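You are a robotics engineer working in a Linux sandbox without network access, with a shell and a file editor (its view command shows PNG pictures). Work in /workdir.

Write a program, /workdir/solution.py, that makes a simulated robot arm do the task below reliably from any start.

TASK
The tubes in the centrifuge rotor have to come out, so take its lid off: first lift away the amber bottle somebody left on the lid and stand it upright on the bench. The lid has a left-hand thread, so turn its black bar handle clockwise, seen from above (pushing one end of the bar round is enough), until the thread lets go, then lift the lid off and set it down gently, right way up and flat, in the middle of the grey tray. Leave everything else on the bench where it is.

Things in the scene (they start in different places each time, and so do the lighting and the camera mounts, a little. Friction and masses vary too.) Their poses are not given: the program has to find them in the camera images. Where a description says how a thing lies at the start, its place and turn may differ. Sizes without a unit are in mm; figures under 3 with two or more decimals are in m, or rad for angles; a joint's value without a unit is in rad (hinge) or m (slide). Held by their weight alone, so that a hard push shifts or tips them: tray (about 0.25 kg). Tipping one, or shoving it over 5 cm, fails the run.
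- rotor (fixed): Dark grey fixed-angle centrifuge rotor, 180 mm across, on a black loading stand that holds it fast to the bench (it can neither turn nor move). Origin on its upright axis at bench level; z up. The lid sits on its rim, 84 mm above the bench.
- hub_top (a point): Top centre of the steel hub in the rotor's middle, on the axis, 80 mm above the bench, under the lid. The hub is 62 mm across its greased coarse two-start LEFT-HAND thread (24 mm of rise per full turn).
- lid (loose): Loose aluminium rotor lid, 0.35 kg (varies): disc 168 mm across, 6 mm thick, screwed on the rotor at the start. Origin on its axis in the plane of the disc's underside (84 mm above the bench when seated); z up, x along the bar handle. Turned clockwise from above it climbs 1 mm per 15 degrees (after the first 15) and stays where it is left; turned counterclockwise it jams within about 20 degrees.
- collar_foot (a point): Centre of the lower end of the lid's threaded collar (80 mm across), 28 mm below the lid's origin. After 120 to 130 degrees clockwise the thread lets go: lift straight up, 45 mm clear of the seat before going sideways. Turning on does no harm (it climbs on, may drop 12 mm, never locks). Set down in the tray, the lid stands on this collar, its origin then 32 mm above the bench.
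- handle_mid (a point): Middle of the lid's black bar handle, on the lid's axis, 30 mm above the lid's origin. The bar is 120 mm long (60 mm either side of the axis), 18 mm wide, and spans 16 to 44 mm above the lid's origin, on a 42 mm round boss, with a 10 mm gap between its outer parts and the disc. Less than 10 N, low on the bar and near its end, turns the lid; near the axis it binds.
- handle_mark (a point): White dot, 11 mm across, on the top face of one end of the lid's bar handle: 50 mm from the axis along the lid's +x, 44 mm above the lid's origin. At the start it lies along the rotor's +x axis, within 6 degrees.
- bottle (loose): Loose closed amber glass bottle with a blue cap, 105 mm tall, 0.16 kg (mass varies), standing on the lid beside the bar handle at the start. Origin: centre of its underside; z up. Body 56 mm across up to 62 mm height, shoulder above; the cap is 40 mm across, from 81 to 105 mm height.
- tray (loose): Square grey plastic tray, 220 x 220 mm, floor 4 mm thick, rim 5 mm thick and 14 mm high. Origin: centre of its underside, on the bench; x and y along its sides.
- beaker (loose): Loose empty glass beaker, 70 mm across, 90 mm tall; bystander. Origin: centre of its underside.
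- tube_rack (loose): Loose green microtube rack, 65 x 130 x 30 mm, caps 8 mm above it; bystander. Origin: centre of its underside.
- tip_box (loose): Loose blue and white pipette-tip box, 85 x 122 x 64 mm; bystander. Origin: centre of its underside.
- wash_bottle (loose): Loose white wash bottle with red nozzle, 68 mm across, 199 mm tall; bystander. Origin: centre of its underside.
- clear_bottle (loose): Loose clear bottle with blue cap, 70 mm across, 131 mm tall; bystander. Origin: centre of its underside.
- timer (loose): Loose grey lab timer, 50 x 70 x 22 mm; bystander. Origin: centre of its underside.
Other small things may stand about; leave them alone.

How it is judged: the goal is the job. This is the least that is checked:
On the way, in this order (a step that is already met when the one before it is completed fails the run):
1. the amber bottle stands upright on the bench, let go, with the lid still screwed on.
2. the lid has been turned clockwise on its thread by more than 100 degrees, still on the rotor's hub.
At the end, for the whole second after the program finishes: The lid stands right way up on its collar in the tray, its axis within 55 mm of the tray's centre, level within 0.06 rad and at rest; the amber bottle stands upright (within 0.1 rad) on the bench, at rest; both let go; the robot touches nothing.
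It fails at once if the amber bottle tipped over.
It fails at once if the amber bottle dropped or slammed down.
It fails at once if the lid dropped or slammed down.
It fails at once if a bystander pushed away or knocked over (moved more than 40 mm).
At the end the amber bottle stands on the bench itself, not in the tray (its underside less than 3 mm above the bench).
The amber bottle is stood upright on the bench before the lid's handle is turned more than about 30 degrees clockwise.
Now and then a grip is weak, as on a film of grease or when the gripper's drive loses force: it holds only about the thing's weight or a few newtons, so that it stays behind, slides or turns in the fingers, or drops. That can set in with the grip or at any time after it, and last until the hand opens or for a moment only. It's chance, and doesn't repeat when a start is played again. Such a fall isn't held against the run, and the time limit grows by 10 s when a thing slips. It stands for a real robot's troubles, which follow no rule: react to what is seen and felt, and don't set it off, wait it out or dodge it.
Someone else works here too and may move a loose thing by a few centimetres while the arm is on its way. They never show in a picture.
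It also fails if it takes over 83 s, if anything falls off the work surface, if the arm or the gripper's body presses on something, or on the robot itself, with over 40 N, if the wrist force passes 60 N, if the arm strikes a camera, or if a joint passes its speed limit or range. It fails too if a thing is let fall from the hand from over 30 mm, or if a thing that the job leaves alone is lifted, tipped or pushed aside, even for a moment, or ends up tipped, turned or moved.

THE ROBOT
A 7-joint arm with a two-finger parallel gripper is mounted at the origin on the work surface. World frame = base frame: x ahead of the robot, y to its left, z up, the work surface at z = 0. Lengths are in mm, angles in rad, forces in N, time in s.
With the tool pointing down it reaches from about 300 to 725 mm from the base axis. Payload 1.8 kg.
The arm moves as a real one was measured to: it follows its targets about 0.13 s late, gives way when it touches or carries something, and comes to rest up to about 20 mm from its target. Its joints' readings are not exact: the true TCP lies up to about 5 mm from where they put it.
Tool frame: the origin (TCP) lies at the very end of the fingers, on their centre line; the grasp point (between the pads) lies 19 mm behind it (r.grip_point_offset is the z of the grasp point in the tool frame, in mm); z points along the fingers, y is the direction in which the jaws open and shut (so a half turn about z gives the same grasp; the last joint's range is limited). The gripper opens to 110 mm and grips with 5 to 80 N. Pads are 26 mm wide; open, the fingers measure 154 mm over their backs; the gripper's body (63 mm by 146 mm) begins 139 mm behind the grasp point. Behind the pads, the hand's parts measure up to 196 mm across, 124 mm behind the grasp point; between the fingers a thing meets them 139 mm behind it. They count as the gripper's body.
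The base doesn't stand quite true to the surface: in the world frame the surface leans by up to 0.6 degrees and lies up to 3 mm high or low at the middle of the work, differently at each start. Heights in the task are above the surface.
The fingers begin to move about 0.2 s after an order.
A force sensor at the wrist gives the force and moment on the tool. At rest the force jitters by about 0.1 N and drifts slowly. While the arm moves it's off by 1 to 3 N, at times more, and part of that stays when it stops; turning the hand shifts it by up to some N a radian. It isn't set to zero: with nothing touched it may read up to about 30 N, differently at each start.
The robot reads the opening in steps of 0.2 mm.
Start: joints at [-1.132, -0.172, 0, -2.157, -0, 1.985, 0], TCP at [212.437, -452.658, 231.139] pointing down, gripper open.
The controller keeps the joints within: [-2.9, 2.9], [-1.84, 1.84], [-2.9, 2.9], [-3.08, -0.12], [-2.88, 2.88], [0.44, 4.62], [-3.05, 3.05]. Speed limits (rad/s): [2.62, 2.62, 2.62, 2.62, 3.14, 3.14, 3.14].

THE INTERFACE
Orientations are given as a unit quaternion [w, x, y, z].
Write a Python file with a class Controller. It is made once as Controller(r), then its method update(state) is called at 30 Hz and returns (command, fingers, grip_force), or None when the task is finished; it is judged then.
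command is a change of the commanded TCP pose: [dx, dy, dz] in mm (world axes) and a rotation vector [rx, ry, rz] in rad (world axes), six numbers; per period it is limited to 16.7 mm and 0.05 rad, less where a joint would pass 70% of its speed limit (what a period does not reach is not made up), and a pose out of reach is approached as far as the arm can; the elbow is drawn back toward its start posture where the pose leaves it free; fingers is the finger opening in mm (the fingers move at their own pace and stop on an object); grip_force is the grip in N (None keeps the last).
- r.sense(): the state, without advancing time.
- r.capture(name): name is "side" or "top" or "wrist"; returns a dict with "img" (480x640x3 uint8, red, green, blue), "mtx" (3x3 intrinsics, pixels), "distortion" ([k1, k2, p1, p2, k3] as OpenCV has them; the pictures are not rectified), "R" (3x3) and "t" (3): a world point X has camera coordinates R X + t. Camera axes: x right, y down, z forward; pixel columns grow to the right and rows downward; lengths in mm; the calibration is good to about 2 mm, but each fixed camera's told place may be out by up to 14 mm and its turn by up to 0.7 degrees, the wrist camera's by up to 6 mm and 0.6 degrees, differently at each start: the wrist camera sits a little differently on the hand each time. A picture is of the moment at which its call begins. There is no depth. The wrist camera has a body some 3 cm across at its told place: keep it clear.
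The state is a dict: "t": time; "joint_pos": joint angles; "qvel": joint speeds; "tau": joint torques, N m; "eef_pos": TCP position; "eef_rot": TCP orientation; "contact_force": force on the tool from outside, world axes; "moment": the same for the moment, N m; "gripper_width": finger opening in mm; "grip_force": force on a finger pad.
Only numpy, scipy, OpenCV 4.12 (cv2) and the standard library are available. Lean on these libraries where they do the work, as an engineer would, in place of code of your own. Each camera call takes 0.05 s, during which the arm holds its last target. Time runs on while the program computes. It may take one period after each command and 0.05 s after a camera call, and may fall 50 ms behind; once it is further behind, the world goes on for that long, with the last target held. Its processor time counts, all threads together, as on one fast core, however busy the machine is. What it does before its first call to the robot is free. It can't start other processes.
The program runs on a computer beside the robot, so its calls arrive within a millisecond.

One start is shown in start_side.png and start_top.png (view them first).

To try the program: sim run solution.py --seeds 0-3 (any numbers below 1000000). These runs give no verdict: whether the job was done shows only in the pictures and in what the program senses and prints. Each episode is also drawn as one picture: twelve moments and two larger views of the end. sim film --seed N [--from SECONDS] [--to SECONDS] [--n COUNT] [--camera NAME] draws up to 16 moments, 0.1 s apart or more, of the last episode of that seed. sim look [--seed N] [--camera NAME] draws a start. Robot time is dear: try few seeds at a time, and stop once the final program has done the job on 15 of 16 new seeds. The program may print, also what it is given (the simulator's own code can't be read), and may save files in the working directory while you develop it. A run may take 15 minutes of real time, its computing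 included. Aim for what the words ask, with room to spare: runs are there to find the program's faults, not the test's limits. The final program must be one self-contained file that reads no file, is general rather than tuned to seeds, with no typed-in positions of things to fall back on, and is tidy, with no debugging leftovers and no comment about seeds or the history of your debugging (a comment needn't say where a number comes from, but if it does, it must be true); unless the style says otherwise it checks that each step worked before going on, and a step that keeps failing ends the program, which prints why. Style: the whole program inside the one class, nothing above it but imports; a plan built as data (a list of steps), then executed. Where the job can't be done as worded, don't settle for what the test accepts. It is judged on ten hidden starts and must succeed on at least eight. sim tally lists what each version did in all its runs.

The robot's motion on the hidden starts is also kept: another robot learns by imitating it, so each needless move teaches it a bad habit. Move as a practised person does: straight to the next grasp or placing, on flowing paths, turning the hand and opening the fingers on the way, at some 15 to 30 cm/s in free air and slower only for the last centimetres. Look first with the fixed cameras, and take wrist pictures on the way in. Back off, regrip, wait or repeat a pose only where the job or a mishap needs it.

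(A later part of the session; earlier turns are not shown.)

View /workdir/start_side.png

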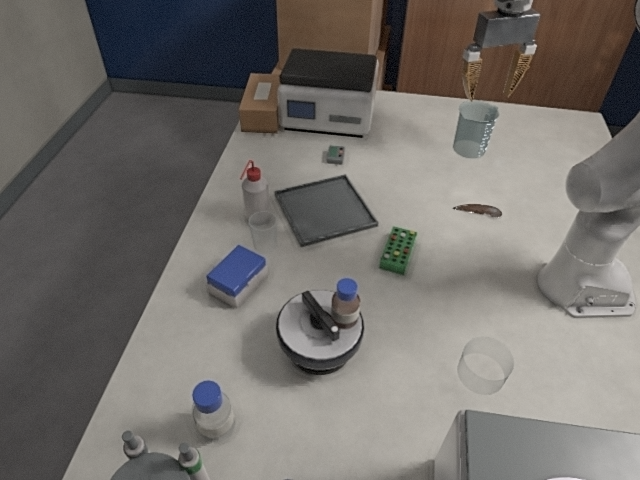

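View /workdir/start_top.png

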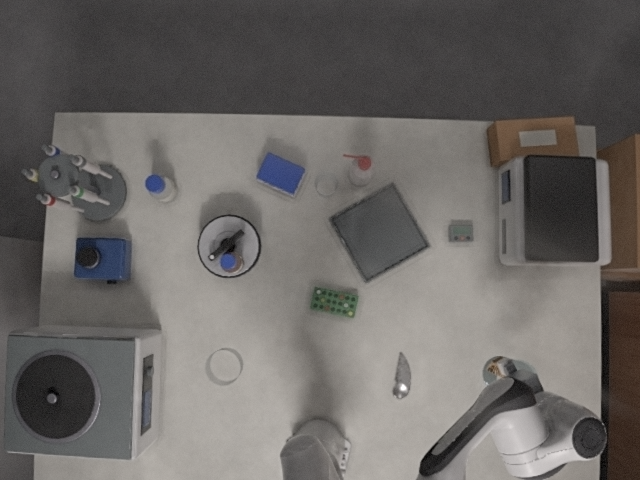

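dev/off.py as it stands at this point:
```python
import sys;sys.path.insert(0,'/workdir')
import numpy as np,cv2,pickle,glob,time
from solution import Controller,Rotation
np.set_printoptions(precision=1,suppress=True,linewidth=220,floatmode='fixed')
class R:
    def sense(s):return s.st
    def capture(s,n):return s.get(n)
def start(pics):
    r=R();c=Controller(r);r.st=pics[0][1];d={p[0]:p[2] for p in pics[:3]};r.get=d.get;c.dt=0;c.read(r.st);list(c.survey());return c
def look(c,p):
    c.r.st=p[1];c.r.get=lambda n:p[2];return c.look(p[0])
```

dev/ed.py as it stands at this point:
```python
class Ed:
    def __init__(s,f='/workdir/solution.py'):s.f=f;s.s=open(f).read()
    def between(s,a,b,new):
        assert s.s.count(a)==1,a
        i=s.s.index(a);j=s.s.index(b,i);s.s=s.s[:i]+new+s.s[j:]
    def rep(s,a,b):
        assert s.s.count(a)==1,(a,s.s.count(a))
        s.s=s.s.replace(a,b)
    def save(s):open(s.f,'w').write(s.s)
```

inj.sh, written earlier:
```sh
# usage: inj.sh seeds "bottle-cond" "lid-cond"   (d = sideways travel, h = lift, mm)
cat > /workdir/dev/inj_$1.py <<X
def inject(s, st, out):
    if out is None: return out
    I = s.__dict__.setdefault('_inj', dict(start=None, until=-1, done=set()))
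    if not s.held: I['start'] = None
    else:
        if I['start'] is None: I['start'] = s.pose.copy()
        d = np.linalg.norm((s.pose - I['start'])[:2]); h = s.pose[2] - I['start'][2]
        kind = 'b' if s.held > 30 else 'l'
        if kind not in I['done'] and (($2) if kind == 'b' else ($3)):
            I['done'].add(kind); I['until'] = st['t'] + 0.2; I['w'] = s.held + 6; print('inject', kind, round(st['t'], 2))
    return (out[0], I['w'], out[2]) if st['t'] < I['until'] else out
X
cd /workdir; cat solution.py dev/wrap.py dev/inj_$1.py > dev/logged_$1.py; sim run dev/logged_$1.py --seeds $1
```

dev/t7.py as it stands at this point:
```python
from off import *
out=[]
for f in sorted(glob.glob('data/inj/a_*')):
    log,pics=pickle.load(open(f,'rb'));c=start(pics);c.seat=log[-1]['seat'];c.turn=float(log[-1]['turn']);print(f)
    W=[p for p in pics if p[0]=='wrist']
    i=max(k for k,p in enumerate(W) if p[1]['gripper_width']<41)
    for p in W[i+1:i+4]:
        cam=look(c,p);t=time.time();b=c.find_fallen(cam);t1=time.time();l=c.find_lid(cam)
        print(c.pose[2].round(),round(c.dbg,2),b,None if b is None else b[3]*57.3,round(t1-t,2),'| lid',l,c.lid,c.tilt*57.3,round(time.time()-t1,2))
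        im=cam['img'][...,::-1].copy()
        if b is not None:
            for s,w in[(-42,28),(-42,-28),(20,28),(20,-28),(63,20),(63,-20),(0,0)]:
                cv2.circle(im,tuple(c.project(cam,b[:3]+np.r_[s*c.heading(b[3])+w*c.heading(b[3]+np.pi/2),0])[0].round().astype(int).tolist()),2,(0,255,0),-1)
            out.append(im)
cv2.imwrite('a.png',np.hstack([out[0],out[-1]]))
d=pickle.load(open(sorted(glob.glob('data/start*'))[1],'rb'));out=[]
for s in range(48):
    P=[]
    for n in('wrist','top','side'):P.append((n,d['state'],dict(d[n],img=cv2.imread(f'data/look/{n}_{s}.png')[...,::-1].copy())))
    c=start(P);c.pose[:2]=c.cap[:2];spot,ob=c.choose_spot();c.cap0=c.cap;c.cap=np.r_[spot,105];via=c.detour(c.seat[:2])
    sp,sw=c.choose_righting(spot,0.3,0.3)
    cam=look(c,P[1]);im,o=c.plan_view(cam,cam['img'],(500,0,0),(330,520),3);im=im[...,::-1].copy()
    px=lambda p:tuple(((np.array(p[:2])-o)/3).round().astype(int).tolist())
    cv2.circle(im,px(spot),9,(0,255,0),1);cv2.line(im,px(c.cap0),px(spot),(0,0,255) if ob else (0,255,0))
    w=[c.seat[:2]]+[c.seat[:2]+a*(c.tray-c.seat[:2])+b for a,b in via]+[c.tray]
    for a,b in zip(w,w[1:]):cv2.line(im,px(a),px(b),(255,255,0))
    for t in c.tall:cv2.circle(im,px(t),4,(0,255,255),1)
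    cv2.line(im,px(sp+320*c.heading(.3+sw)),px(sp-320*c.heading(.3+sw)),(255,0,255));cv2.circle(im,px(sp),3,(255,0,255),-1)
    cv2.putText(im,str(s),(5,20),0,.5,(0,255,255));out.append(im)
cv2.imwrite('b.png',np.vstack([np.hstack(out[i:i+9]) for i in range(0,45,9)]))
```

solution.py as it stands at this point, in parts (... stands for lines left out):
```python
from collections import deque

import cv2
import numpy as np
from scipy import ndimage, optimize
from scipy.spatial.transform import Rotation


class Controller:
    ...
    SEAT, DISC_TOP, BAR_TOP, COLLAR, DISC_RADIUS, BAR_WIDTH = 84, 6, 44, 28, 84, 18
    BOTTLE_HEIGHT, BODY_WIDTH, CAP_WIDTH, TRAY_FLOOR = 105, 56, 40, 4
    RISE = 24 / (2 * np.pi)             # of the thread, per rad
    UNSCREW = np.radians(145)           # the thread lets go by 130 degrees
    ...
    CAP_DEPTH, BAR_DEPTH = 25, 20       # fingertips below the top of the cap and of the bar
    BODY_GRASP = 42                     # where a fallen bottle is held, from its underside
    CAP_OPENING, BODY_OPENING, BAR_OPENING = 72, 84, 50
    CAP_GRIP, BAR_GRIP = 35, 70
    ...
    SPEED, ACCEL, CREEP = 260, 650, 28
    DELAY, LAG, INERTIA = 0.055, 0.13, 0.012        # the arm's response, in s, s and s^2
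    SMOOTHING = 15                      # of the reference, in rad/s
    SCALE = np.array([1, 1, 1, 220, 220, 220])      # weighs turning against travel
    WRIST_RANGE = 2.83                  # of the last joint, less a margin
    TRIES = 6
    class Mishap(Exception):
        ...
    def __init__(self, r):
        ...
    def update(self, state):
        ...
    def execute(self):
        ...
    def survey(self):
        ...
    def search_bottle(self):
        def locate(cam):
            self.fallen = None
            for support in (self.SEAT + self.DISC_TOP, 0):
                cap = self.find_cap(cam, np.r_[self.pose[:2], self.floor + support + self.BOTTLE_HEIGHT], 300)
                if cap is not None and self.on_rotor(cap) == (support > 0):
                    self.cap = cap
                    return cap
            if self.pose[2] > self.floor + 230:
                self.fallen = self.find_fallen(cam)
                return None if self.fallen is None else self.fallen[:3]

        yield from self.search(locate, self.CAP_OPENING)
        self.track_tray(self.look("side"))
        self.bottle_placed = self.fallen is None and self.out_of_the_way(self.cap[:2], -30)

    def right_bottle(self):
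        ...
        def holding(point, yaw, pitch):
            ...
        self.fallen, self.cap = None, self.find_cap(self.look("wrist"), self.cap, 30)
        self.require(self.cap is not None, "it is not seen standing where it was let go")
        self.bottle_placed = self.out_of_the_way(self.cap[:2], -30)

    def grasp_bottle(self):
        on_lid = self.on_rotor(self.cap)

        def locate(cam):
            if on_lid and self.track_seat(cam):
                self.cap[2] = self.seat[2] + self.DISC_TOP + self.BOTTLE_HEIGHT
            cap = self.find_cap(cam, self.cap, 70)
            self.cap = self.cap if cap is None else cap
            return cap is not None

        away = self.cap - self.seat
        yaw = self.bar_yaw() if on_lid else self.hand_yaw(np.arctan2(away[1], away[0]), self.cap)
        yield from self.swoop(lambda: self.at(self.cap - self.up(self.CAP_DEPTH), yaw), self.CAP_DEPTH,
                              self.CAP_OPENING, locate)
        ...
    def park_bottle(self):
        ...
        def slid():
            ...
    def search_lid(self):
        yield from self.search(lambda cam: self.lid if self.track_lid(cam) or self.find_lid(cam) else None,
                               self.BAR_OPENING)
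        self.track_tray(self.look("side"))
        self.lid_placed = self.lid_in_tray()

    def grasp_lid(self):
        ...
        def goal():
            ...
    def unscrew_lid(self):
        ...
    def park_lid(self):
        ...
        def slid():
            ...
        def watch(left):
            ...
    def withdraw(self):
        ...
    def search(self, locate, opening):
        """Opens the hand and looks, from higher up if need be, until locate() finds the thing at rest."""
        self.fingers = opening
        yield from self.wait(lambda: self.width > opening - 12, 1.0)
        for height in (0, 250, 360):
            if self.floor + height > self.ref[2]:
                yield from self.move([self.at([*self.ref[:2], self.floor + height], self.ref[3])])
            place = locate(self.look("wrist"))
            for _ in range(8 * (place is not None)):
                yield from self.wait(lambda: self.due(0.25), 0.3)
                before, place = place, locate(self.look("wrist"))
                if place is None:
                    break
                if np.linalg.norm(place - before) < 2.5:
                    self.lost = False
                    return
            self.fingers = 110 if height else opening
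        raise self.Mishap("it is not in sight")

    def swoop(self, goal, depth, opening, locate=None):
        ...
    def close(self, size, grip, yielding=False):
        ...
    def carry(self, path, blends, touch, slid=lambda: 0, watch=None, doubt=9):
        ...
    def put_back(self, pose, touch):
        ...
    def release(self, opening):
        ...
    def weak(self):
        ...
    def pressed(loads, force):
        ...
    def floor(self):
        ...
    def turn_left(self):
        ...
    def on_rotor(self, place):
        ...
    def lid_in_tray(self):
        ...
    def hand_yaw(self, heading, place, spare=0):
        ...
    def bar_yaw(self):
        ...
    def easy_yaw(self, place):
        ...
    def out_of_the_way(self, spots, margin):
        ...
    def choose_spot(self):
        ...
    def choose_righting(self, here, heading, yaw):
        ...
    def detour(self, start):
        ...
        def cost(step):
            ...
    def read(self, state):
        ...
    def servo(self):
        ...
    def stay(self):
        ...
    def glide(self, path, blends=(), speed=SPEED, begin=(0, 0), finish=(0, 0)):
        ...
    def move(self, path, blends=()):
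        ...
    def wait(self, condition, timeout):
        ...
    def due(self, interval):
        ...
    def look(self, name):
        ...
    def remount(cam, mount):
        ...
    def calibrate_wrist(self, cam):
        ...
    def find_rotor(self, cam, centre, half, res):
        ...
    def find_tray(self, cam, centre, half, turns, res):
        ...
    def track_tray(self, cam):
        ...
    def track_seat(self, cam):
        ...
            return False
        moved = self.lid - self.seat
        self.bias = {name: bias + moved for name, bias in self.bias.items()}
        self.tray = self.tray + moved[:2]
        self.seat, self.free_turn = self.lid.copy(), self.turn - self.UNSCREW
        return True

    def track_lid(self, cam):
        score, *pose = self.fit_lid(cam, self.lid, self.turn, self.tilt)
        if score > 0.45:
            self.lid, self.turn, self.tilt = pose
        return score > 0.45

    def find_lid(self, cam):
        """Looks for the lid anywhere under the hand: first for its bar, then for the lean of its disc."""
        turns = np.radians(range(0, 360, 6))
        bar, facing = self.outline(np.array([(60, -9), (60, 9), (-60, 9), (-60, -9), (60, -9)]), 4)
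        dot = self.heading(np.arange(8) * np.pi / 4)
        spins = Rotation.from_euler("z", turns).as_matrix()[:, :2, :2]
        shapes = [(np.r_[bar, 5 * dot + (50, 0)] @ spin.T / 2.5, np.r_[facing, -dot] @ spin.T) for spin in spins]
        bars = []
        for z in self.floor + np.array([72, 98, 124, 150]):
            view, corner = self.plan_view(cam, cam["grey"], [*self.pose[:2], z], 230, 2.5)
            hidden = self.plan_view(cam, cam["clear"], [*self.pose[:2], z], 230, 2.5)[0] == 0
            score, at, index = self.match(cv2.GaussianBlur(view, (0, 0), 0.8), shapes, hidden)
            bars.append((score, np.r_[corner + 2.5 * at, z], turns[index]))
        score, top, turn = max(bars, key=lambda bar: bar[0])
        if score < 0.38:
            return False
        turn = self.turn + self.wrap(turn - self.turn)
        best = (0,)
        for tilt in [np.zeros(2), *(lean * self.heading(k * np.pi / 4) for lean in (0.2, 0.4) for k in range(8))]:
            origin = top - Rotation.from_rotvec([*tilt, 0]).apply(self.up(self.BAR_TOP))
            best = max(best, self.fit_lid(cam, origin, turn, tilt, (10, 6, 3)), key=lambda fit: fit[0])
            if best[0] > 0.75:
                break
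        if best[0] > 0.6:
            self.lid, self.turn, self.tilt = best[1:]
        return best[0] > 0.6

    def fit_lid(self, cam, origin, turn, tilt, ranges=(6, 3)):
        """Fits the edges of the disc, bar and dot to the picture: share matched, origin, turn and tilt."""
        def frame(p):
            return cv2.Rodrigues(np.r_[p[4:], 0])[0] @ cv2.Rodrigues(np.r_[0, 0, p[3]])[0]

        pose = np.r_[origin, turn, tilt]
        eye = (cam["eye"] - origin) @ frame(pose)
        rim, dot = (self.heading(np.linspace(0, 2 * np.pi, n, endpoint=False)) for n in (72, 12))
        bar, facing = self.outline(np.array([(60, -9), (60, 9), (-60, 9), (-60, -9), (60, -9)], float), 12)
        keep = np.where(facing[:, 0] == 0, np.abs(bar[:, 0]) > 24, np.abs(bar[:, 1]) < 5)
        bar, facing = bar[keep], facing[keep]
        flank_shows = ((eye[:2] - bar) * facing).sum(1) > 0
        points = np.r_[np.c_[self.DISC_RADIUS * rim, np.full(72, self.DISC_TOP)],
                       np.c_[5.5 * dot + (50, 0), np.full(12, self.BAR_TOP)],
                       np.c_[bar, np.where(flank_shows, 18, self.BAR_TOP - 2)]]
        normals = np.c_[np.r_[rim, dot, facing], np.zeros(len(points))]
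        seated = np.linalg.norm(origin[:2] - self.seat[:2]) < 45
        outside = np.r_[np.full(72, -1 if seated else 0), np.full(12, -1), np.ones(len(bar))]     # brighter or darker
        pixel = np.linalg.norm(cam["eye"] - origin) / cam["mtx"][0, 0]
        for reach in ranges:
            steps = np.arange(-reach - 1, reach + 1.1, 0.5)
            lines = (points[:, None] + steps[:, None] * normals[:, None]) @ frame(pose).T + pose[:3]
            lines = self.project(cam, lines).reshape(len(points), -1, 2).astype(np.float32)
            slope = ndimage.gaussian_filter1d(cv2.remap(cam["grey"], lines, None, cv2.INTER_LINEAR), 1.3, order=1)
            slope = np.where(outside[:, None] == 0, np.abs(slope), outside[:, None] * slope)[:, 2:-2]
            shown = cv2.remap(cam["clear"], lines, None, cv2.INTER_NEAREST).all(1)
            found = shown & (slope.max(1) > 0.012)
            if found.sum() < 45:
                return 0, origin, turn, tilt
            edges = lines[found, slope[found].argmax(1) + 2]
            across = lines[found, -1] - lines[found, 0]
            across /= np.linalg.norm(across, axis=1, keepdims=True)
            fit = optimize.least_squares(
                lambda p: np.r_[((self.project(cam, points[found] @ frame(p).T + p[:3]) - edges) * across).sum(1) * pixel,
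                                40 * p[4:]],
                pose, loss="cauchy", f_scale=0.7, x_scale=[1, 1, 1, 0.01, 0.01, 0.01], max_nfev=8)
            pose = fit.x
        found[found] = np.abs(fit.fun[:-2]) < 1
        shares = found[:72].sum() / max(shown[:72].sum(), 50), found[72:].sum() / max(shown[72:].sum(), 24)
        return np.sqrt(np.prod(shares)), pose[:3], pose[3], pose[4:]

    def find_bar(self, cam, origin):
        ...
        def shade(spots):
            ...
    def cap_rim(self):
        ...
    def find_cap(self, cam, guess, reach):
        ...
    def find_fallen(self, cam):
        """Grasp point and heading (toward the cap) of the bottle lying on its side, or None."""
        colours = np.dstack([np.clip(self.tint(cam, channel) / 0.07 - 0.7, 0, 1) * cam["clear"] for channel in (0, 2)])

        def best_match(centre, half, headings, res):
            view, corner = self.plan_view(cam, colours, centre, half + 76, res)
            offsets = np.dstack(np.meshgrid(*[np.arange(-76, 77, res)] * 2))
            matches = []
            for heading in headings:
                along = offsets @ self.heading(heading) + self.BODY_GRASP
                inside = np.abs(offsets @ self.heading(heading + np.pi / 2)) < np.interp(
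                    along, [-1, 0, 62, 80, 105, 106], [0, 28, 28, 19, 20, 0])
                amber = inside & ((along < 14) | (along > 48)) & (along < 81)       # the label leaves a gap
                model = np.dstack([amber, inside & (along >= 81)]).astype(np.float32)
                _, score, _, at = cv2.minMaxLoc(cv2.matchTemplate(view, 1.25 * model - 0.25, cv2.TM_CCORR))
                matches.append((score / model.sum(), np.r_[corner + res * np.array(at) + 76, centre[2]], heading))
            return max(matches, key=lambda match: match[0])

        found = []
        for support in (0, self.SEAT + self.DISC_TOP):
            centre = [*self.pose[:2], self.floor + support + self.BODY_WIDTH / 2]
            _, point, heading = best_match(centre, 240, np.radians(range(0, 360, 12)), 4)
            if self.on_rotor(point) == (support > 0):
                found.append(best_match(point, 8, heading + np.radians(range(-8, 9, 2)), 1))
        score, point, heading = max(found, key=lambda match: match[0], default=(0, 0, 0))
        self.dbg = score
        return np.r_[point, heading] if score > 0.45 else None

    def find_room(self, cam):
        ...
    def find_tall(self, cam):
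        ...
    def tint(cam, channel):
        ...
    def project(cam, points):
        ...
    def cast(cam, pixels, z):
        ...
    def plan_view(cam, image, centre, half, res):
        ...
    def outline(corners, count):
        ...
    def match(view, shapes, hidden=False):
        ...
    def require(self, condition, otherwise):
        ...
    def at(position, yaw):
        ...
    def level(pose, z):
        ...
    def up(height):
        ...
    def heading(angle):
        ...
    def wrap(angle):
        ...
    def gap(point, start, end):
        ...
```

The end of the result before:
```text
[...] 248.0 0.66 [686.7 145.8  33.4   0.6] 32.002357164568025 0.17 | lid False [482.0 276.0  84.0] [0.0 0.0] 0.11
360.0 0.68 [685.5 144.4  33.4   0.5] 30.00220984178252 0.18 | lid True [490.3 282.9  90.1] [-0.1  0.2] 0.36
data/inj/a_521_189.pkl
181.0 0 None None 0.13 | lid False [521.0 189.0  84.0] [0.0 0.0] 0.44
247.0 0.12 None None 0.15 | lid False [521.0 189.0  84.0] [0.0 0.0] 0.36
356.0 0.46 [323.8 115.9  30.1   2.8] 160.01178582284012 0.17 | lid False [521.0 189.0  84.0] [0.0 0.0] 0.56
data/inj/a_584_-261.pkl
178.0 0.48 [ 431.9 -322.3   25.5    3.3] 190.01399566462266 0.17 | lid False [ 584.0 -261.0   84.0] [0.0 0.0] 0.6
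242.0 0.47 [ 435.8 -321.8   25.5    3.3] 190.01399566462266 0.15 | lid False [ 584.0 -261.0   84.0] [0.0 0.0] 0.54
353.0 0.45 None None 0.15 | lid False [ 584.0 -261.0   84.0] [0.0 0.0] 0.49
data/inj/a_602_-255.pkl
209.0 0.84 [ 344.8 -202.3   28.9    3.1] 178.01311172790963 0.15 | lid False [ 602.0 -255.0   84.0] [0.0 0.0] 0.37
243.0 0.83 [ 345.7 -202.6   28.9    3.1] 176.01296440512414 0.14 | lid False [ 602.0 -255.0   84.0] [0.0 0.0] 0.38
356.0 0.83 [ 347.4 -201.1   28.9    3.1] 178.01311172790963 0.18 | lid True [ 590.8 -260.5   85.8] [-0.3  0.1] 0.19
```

```bash
cd /workdir; sed -i 's/return np.r_\[point, heading\] if score > 0.45/return np.r_[point, heading] if score > 0.55/' solution.py; cat > dev/t8.py <<'E'
from off import *
log,pics=pickle.load(open('data/inj/a_584_-261.pkl','rb'));c=start(pics);c.seat=log[-1]['seat'];c.turn=float(log[-1]['turn']);print(c.seat,c.turn*57.3)
W=[p for p in pics if p[0]=='wrist']
i=max(k for k,p in enumerate(W) if p[1]['gripper_width']<41)
f=c.fit_lid
def g(*a):
    r=f(*a);print(a[1],round(a[2]*57.3),a[3]*57.3,'->',round(r[0],2),r[1],round(r[2]*57.3),r[3]*57.3);return r
c.fit_lid=g
for p in W[i+2:i+4]:
    cam=look(c,p);c.find_lid(cam);print()
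E
python3 dev/t8.py
```

View /workdir/b.png

```text
[ 589.6 -265.1   81.5] 138.81489733360817
[ 567.8 -243.3   51.5] 126 [0.0 0.0] -> 0.37 [ 563.9 -239.8   30.8] 134 [-1.1  2.0]
[ 567.8 -234.6   52.4] 126 [11.5  0.0] -> 0.39 [ 563.5 -237.9   32.7] 134 [2.8 3.4]
[ 561.7 -237.1   52.4] 126 [8.1 8.1] -> 0.37 [ 561.8 -237.5   32.4] 133 [2.8 5.7]
[ 559.1 -243.3   52.4] 126 [ 0.0 11.5] -> 0.3 [ 561.2 -246.8   39.3] 124 [-5.3  0.6]
[ 561.7 -249.5   52.4] 126 [-8.1  8.1] -> 0.35 [ 563.7 -249.0   44.4] 124 [-10.5  -4.3]
[ 567.8 -252.0   52.4] 126 [-11.5   0.0] -> 0.3 [ 561.1 -247.4   35.3] 125 [-10.1  -2.4]
[ 574.0 -249.5   52.4] 126 [-8.1 -8.1] -> 0.45 [ 578.0 -245.3   62.4] 134 [-9.1 -8.0]
[ 576.6 -243.3   52.4] 126 [ -0.0 -11.5] -> 0.43 [ 576.9 -246.0   60.3] 128 [ -5.9 -14.1]
[ 574.0 -237.1   52.4] 126 [ 8.1 -8.1] -> 0.42 [ 568.8 -241.4   45.3] 134 [-0.2  1.1]
[ 567.8 -226.2   55.0] 126 [22.9  0.0] -> 0.4 [ 564.9 -231.0   44.7] 131 [21.2  2.2]
[ 555.7 -231.2   55.0] 126 [16.2 16.2] -> 0.41 [ 556.2 -228.3   50.3] 130 [26.8 25.5]
[ 550.7 -243.3   55.0] 126 [ 0.0 22.9] -> 0.33 [ 545.7 -247.2   32.4] 123 [-4.4 19.8]
[ 555.7 -255.4   55.0] 126 [-16.2  16.2] -> 0.32 [ 554.7 -256.0   59.6] 123 [-14.6  15.0]
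[ 567.8 -260.4   55.0] 126 [-22.9   0.0] -> 0.31 [ 564.3 -262.2   32.1] 122 [-19.3   0.2]
[ 580.0 -255.4   55.0] 126 [-16.2 -16.2] -> 0.47 [ 591.1 -257.3   77.9] 132 [-13.3 -17.6]
[ 585.0 -243.3   55.0] 126 [ -0.0 -22.9] -> 0.34 [ 582.3 -241.3   61.6] 129 [ -1.1 -25.4]
[ 580.0 -231.2   55.0] 126 [ 16.2 -16.2] -> 0.32 [ 573.9 -230.2   42.1] 126 [17.5 -8.1]

[ 564.8 -244.0   25.5] 126 [0.0 0.0] -> 0.36 [ 571.6 -247.8   39.3] 125 [-3.1 -8.9]
[ 564.8 -235.3   26.4] 126 [11.5  0.0] -> 0.35 [ 568.1 -240.6   19.5] 135 [-1.2  0.3]
[ 558.6 -237.9   26.4] 126 [8.1 8.1] -> 0.29 [ 559.8 -242.0    1.5] 123 [ 2.3 -3.2]
[ 556.1 -244.0   26.4] 126 [ 0.0 11.5] -> 0.28 [ 561.9 -247.1   30.2] 124 [-1.0  2.5]
[ 558.6 -250.2   26.4] 126 [-8.1  8.1] -> 0.33 [ 564.2 -249.6   22.9] 124 [-6.9 -6.9]
[ 564.8 -252.8   26.4] 126 [-11.5   0.0] -> 0.38 [ 566.7 -250.1   31.4] 125 [-8.2 -6.5]
[ 571.0 -250.2   26.4] 126 [-8.1 -8.1] -> 0.41 [ 573.1 -250.3   51.6] 126 [-7.5 -6.5]
[ 573.6 -244.0   26.4] 126 [ -0.0 -11.5] -> 0.39 [ 568.6 -243.9   18.0] 131 [-4.1 -7.0]
[ 571.0 -237.9   26.4] 126 [ 8.1 -8.1] -> 0.43 [ 569.7 -242.7   20.6] 135 [-8.3 -5.5]
[ 564.8 -226.9   29.0] 126 [22.9  0.0] -> 0.34 [ 563.3 -226.9   -3.2] 132 [15.8 -0.4]
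[ 552.7 -231.9   29.0] 126 [16.2 16.2] -> 0.29 [ 547.6 -226.9   13.2] 121 [21.8 15.7]
[ 547.7 -244.0   29.0] 126 [ 0.0 22.9] -> 0.3 [ 542.7 -243.9   24.8] 125 [ 0.5 28.0]
[ 552.7 -256.2   29.0] 126 [-16.2  16.2] -> 0.22 [ 548.7 -249.3    3.4] 125 [-10.2  15.1]
[ 564.8 -261.2   29.0] 126 [-22.9   0.0] -> 0.3 [ 568.1 -250.9   38.2] 124 [-10.4  -7.3]
[ 576.9 -256.2   29.0] 126 [-16.2 -16.2] -> 0.31 [ 582.9 -263.0   61.7] 126 [-30.9 -24.3]
[ 582.0 -244.0   29.0] 126 [ -0.0 -22.9] -> 0.26 [ 577.5 -241.4   22.2] 126 [ -1.4 -24.7]
[ 576.9 -231.9   29.0] 126 [ 16.2 -16.2] -> 0.36 [ 569.9 -231.7   -5.1] 132 [ 10.5 -14.6]
```

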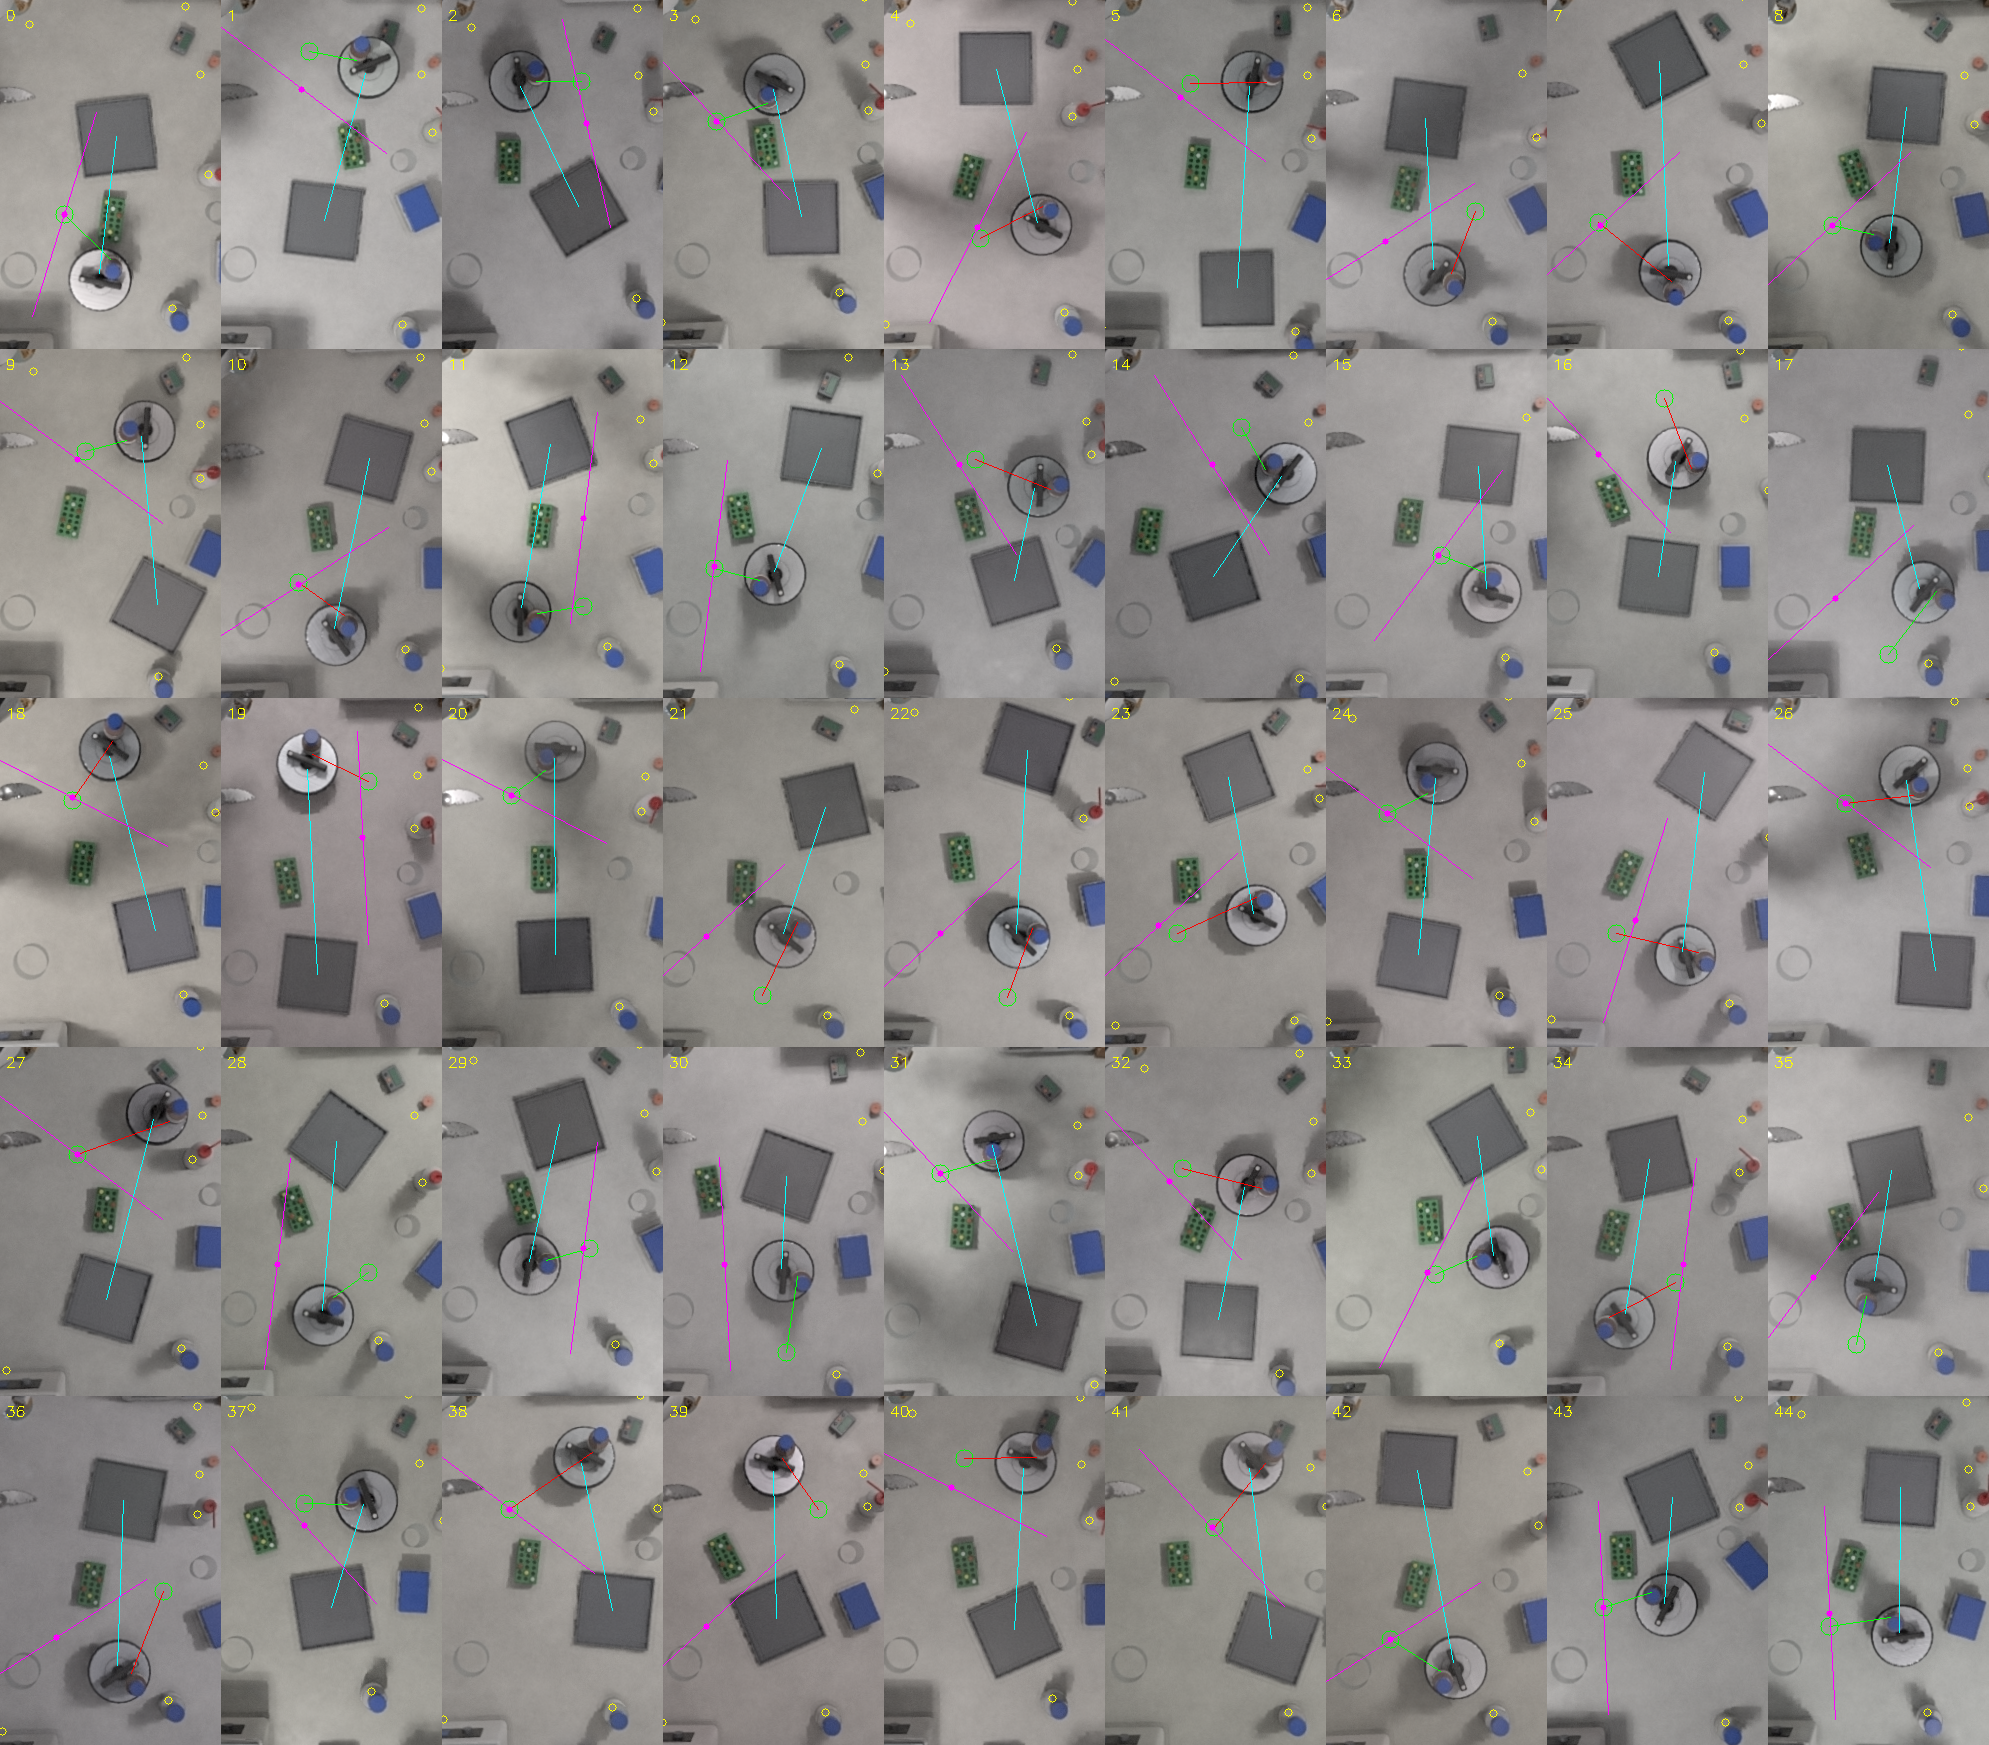

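```bash
cd /workdir/dev; python3 - <<'E'
from ed import Ed
e=Ed()
e.between("    def find_lid(self, cam):","    def fit_lid(",'''    def find_lid(self, cam):
        """Looks for the lid anywhere under the hand: first for its bar, then for its height and lean."""
        turns = np.radians(range(0, 360, 6))
        bar, facing = self.outline(self.BAR, 4)
        ring = self.heading(np.arange(40) * np.pi / 20)
        shapes = [(np.r_[bar, 5 * ring[::5] + self.DOT[:2]] @ spin.T / 2.5, np.r_[facing, -ring[::5]] @ spin.T)
                  for spin in Rotation.from_euler("z", turns).as_matrix()[:, :2, :2]]
        matches = []
        for z in self.floor + np.array([75, 110, 145]):
            (view, corner), (clear, _) = (self.plan_view(cam, cam[key], [*self.pose[:2], z], 230, 2.5)
                                          for key in ("grey", "clear"))
            score, at, index = self.match(cv2.GaussianBlur(view, (0, 0), 0.8), shapes, clear == 0)
            matches.append((score, np.r_[corner + 2.5 * at + self.DOT[0] * self.heading(turns[index]), z], turns[index]))
        score, dot, turn = max(matches, key=lambda match: match[0])
        if score < 0.35:
            return False

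        leans = np.arange(-4, 5) * 0.12
        guesses = np.array(list(product(self.floor + np.arange(50, 190, 12), np.radians([-8, -4, 0, 4, 8]), leans, leans)))
        guesses[:, 1] += self.turn + self.wrap(turn - self.turn)
        frames = Rotation.from_rotvec(guesses[:, 2:] @ np.eye(2, 3)) * Rotation.from_euler("z", guesses[:, 1])
        origins = cam["eye"] + np.outer((guesses[:, 0] - cam["eye"][2]) / (dot - cam["eye"])[2], dot - cam["eye"])
        origins -= frames.apply(self.DOT)
        model = np.r_[np.c_[self.DISC_RADIUS * ring, np.full(len(ring), self.DISC_TOP)],
                      np.c_[bar, np.full(len(bar), self.BAR_TOP)]]
        pixels = self.project(cam, origins[:, None] + model @ frames.as_matrix().transpose(0, 2, 1))
        edges = np.tanh(ndimage.gaussian_gradient_magnitude(cam["grey"], 2.5) / 0.06) * cam["clear"]
        support = cv2.remap(edges, pixels.reshape(len(guesses), -1, 2).astype(np.float32), None, cv2.INTER_LINEAR).sum(1)
        score, *pose = max((self.fit_lid(cam, origins[i], guesses[i, 1], guesses[i, 2:], (6, 4, 3))
                            for i in np.argsort(-support)[:6]), key=lambda fit: fit[0])
        if score > 0.6:
            self.lid, self.turn, self.tilt = pose
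        return score > 0.6

''')
e.rep("from collections import deque\n","from collections import deque\nfrom itertools import product\n")
e.rep("    RISE =","    BAR = np.array([(60, -9), (60, 9), (-60, 9), (-60, -9), (60, -9)])      # its outline\n    DOT = np.array([50, 0, BAR_TOP])\n    RISE =")
e.rep("self.outline(np.array([(60, -9), (60, 9), (-60, 9), (-60, -9), (60, -9)], float), 12)","self.outline(self.BAR, 12)")
e.rep("np.c_[5.5 * dot + (50, 0), np.full(12, self.BAR_TOP)]","np.c_[5.5 * dot, np.zeros(12)] + self.DOT")
e.save()
E
cd ..; python3 dev/t8.py; sed -i '/^d=pickle/,$d' dev/t7.py;  OMP_NUM_THREADS=1 python3 dev/t7.py
```

```text
[ 589.6 -265.1   81.5] 138.81489733360817
[ 597.1 -266.6  101.7] -44 [ 6.9 13.8] -> 0.43 [ 596.3 -264.5   97.5] -46 [ 4.7 14.4]
[ 596.8 -268.5   89.7] -44 [ 6.9 13.8] -> 0.43 [ 596.2 -268.1   81.9] -45 [ 3.2 16.4]
[ 592.6 -265.2   99.2] -44 [20.6 27.5] -> 0.53 [ 594.7 -263.9   90.7] -46 [19.1 25.6]
[ 590.9 -268.9   86.1] -36 [27.5 20.6] -> 0.5 [ 591.2 -271.1   75.5] -35 [24.6 20.4]
[ 593.0 -261.3  123.2] -44 [20.6 27.5] -> 0.51 [ 592.9 -261.5  117.5] -43 [15.7 27.1]
[ 591.8 -272.5   57.3] -40 [20.6 20.6] -> 0.55 [ 593.1 -269.4   71.7] -42 [21.4 24.1]

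[ 584.6 -252.8   89.7] 134 [-13.8  -6.9] -> 0.69 [ 586.5 -252.9   96.6] 135 [-11.1  -4.2]
[ 587.2 -254.0  101.7] 134 [-13.8  -6.9] -> 0.77 [ 586.6 -252.8   96.8] 135 [-11.2  -4.2]
[ 586.4 -254.0  100.8] 126 [ -6.9 -13.8] -> 0.66 [ 585.8 -253.5   96.6] 129 [-7.9 -7.4]
[ 584.9 -252.1   96.5] 130 [-6.9 -6.9] -> 0.76 [ 586.4 -252.8   96.2] 135 [-11.4  -3.7]
[ 589.8 -255.1  113.7] 134 [-13.8  -6.9] -> 0.71 [ 586.5 -252.9   96.7] 135 [-11.0  -4.5]
[ 586.1 -257.1  112.4] 122 [ -6.9 -13.8] -> 0.71 [ 586.5 -252.9   96.9] 133 [-10.0  -5.2]

data/inj/a_482_276.pkl
230.0 0.61 [686.6 146.6  33.4   0.6] 32.002357164568025 0.18 | lid False [482.0 276.0  84.0] [0.0 0.0] 0.38
248.0 0.66 [686.7 145.8  33.4   0.6] 32.002357164568025 0.18 | lid False [482.0 276.0  84.0] [0.0 0.0] 0.29
360.0 0.68 [685.5 144.4  33.4   0.5] 30.00220984178252 0.22 | lid True [490.3 283.0  90.0] [ 0.8 -0.9] 0.37
data/inj/a_521_189.pkl
181.0 0 None None 0.14 | lid False [521.0 189.0  84.0] [0.0 0.0] 0.34
247.0 0.12 None None 0.16 | lid False [521.0 189.0  84.0] [0.0 0.0] 0.43
356.0 0.46 None None 0.18 | lid False [521.0 189.0  84.0] [0.0 0.0] 0.42
data/inj/a_584_-261.pkl
178.0 0.48 None None 0.19 | lid True [ 594.9 -262.9   91.8] [15.9 25.1] 0.41
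242.0 0.47 None None 0.21 | lid False [ 594.9 -262.9   91.8] [15.9 25.1] 0.47
353.0 0.45 None None 0.19 | lid True [ 586.5 -252.9   96.7] [-11.2  -4.4] 0.43
data/inj/a_602_-255.pkl
209.0 0.84 [ 344.8 -202.3   28.9    3.1] 178.01311172790963 0.16 | lid False [ 602.0 -255.0   84.0] [0.0 0.0] 0.36
243.0 0.83 [ 345.7 -202.6   28.9    3.1] 176.01296440512414 0.18 | lid False [ 602.0 -255.0   84.0] [0.0 0.0] 0.33
356.0 0.83 [ 347.4 -201.1   28.9    3.1] 178.01311172790963 0.17 | lid False [ 602.0 -255.0   84.0] [0.0 0.0] 0.3
```

```bash
cd /workdir/dev; python3 - <<'E'
from ed import Ed
e=Ed()
e.rep("np.r_[corner + 2.5 * at + self.DOT[0] * self.heading(turns[index]), z]","np.r_[corner + 2.5 * at, z]")
e.rep("score, dot, turn = max(matches","score, top, turn = max(matches")
e.rep("(dot - cam[\"eye\"])[2], dot - cam[\"eye\"])","(top - cam[\"eye\"])[2], top - cam[\"eye\"])")
e.rep("origins -= frames.apply(self.DOT)","origins -= frames.apply(self.up(self.BAR_TOP))")
e.rep("        guesses[:, 1] += self.turn + self.wrap(turn - self.turn)\n","        guesses[:, 1] += turn\n")
e.between("        score, *pose = max((self.fit_lid(cam, origins[i]","    def fit_lid",'''        score, origin, turn, tilt = max((self.fit_lid(cam, origins[i], guesses[i, 1] + end, guesses[i, 2:], (6, 4, 3))
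                                         for i in np.argsort(-support)[:5] for end in (0, np.pi)), key=lambda fit: fit[0])
        if score > 0.65:
            self.lid, self.turn, self.tilt = origin, self.turn + self.wrap(turn - self.turn), tilt
        return score > 0.65

''')
e.between("    def track_lid(self, cam):","    def find_lid",'''    def track_lid(self, cam, least=0.45):
        score, *pose = self.fit_lid(cam, self.lid, self.turn, self.tilt)
        if score > least:
            self.lid, self.turn, self.tilt = pose
        return score > least

''')
e.rep('''        yield from self.search(lambda cam: self.lid if self.track_lid(cam) or self.find_lid(cam) else None,
                               self.BAR_OPENING)
''','''        def locate(cam):
            if self.track_lid(cam, 0.68) or (self.pose[2] > self.floor + 220 and self.find_lid(cam)):
                return self.lid

        yield from self.search(locate, self.BAR_OPENING)
''')
e.rep("if self.pose[2] > self.floor + 230:","if self.pose[2] > self.floor + 220:")
e.rep("            self.fingers = 110 if height else opening\n","            self.fingers = 110 if height or self.pose[2] > self.floor + 150 else opening\n")
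e.rep("        self.dbg = score\n","")
e.save()
E
cd ..; sed -i 's/round(c.dbg,2),//' dev/t7.py; OMP_NUM_THREADS=1 python3 dev/t7.py | cut -d'|' -f2;  bash dev/inj.sh 9 "d>5" "d>300"; bash dev/inj.sh 5 "False" "h>25"
```

```text
data/inj/a_482_276.pkl
 lid False [482.0 276.0  84.0] [0.0 0.0] 0.35
 lid False [482.0 276.0  84.0] [0.0 0.0] 0.25
 lid False [482.0 276.0  84.0] [0.0 0.0] 0.32
data/inj/a_521_189.pkl
 lid False [521.0 189.0  84.0] [0.0 0.0] 0.26
 lid False [521.0 189.0  84.0] [0.0 0.0] 0.4
 lid False [521.0 189.0  84.0] [0.0 0.0] 0.62
data/inj/a_584_-261.pkl
 lid False [ 584.0 -261.0   84.0] [0.0 0.0] 0.56
 lid False [ 584.0 -261.0   84.0] [0.0 0.0] 0.45
 lid True [ 586.5 -252.8   96.2] [-11.3  -4.0] 0.64
data/inj/a_602_-255.pkl
 lid False [ 602.0 -255.0   84.0] [0.0 0.0] 0.35
 lid False [ 602.0 -255.0   84.0] [0.0 0.0] 0.32
 lid False [ 602.0 -255.0   84.0] [0.0 0.0] 0.41
seed 9: ran (37.63 s, 0.72 s of it while the program computed)
  peaks (forces smoothed over 0.04 s; joint_speed as a share of its limit): {'wrist_N': 8.65, 'joint_speed': 0.72}; upsets: ['tray was moved 22 mm at 30.8 s']
  printed:
      0.2 s  done: survey the bench
      4.2 s  done: grasp the bottle
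    inject b 4.83
      5.3 s  could not stand the bottle on the bench: it slipped from the fingers
      7.0 s  done: find the bottle
     20.1 s  done: right the fallen bottle
     22.6 s  done: grasp the lid
     25.1 s  done: unscrew the lid
    inject l 27.2
     27.7 s  could not set the lid in the tray: it slipped from the fingers
     29.5 s  done: find the lid
     31.6 s  done: grasp the lid
     35.2 s  done: set the lid in the tray
    The lid stands 2 mm from the tray's centre.
     36.1 s  done: withdraw and check the lid
    /workdir/data/run_602_-255.pkl
seed 9 drawn, picture: /workdir/pics/film_19_9.png
1 run
seed 5: ran (25.03 s, 0.9 s of it while the program computed)
  peaks (forces smoothed over 0.04 s; joint_speed as a share of its limit): {'wrist_N': 5.28, 'joint_speed': 0.46}
  printed:
      0.2 s  done: survey the bench
      4.3 s  done: grasp the bottle
      7.7 s  done: stand the bottle on the bench
     10.3 s  done: grasp the lid
     12.8 s  done: unscrew the lid
    inject l 13.41
     13.9 s  could not set the lid in the tray: it slipped from the fingers
     16.1 s  done: find the lid
     18.2 s  done: grasp the lid
     22.8 s  done: set the lid in the tray
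    The lid stands 16 mm from the tray's centre.
     23.6 s  done: withdraw and check the lid
    /workdir/data/run_584_-261.pkl
seed 5 drawn, picture: /workdir/pics/film_20_5.png
1 run
```

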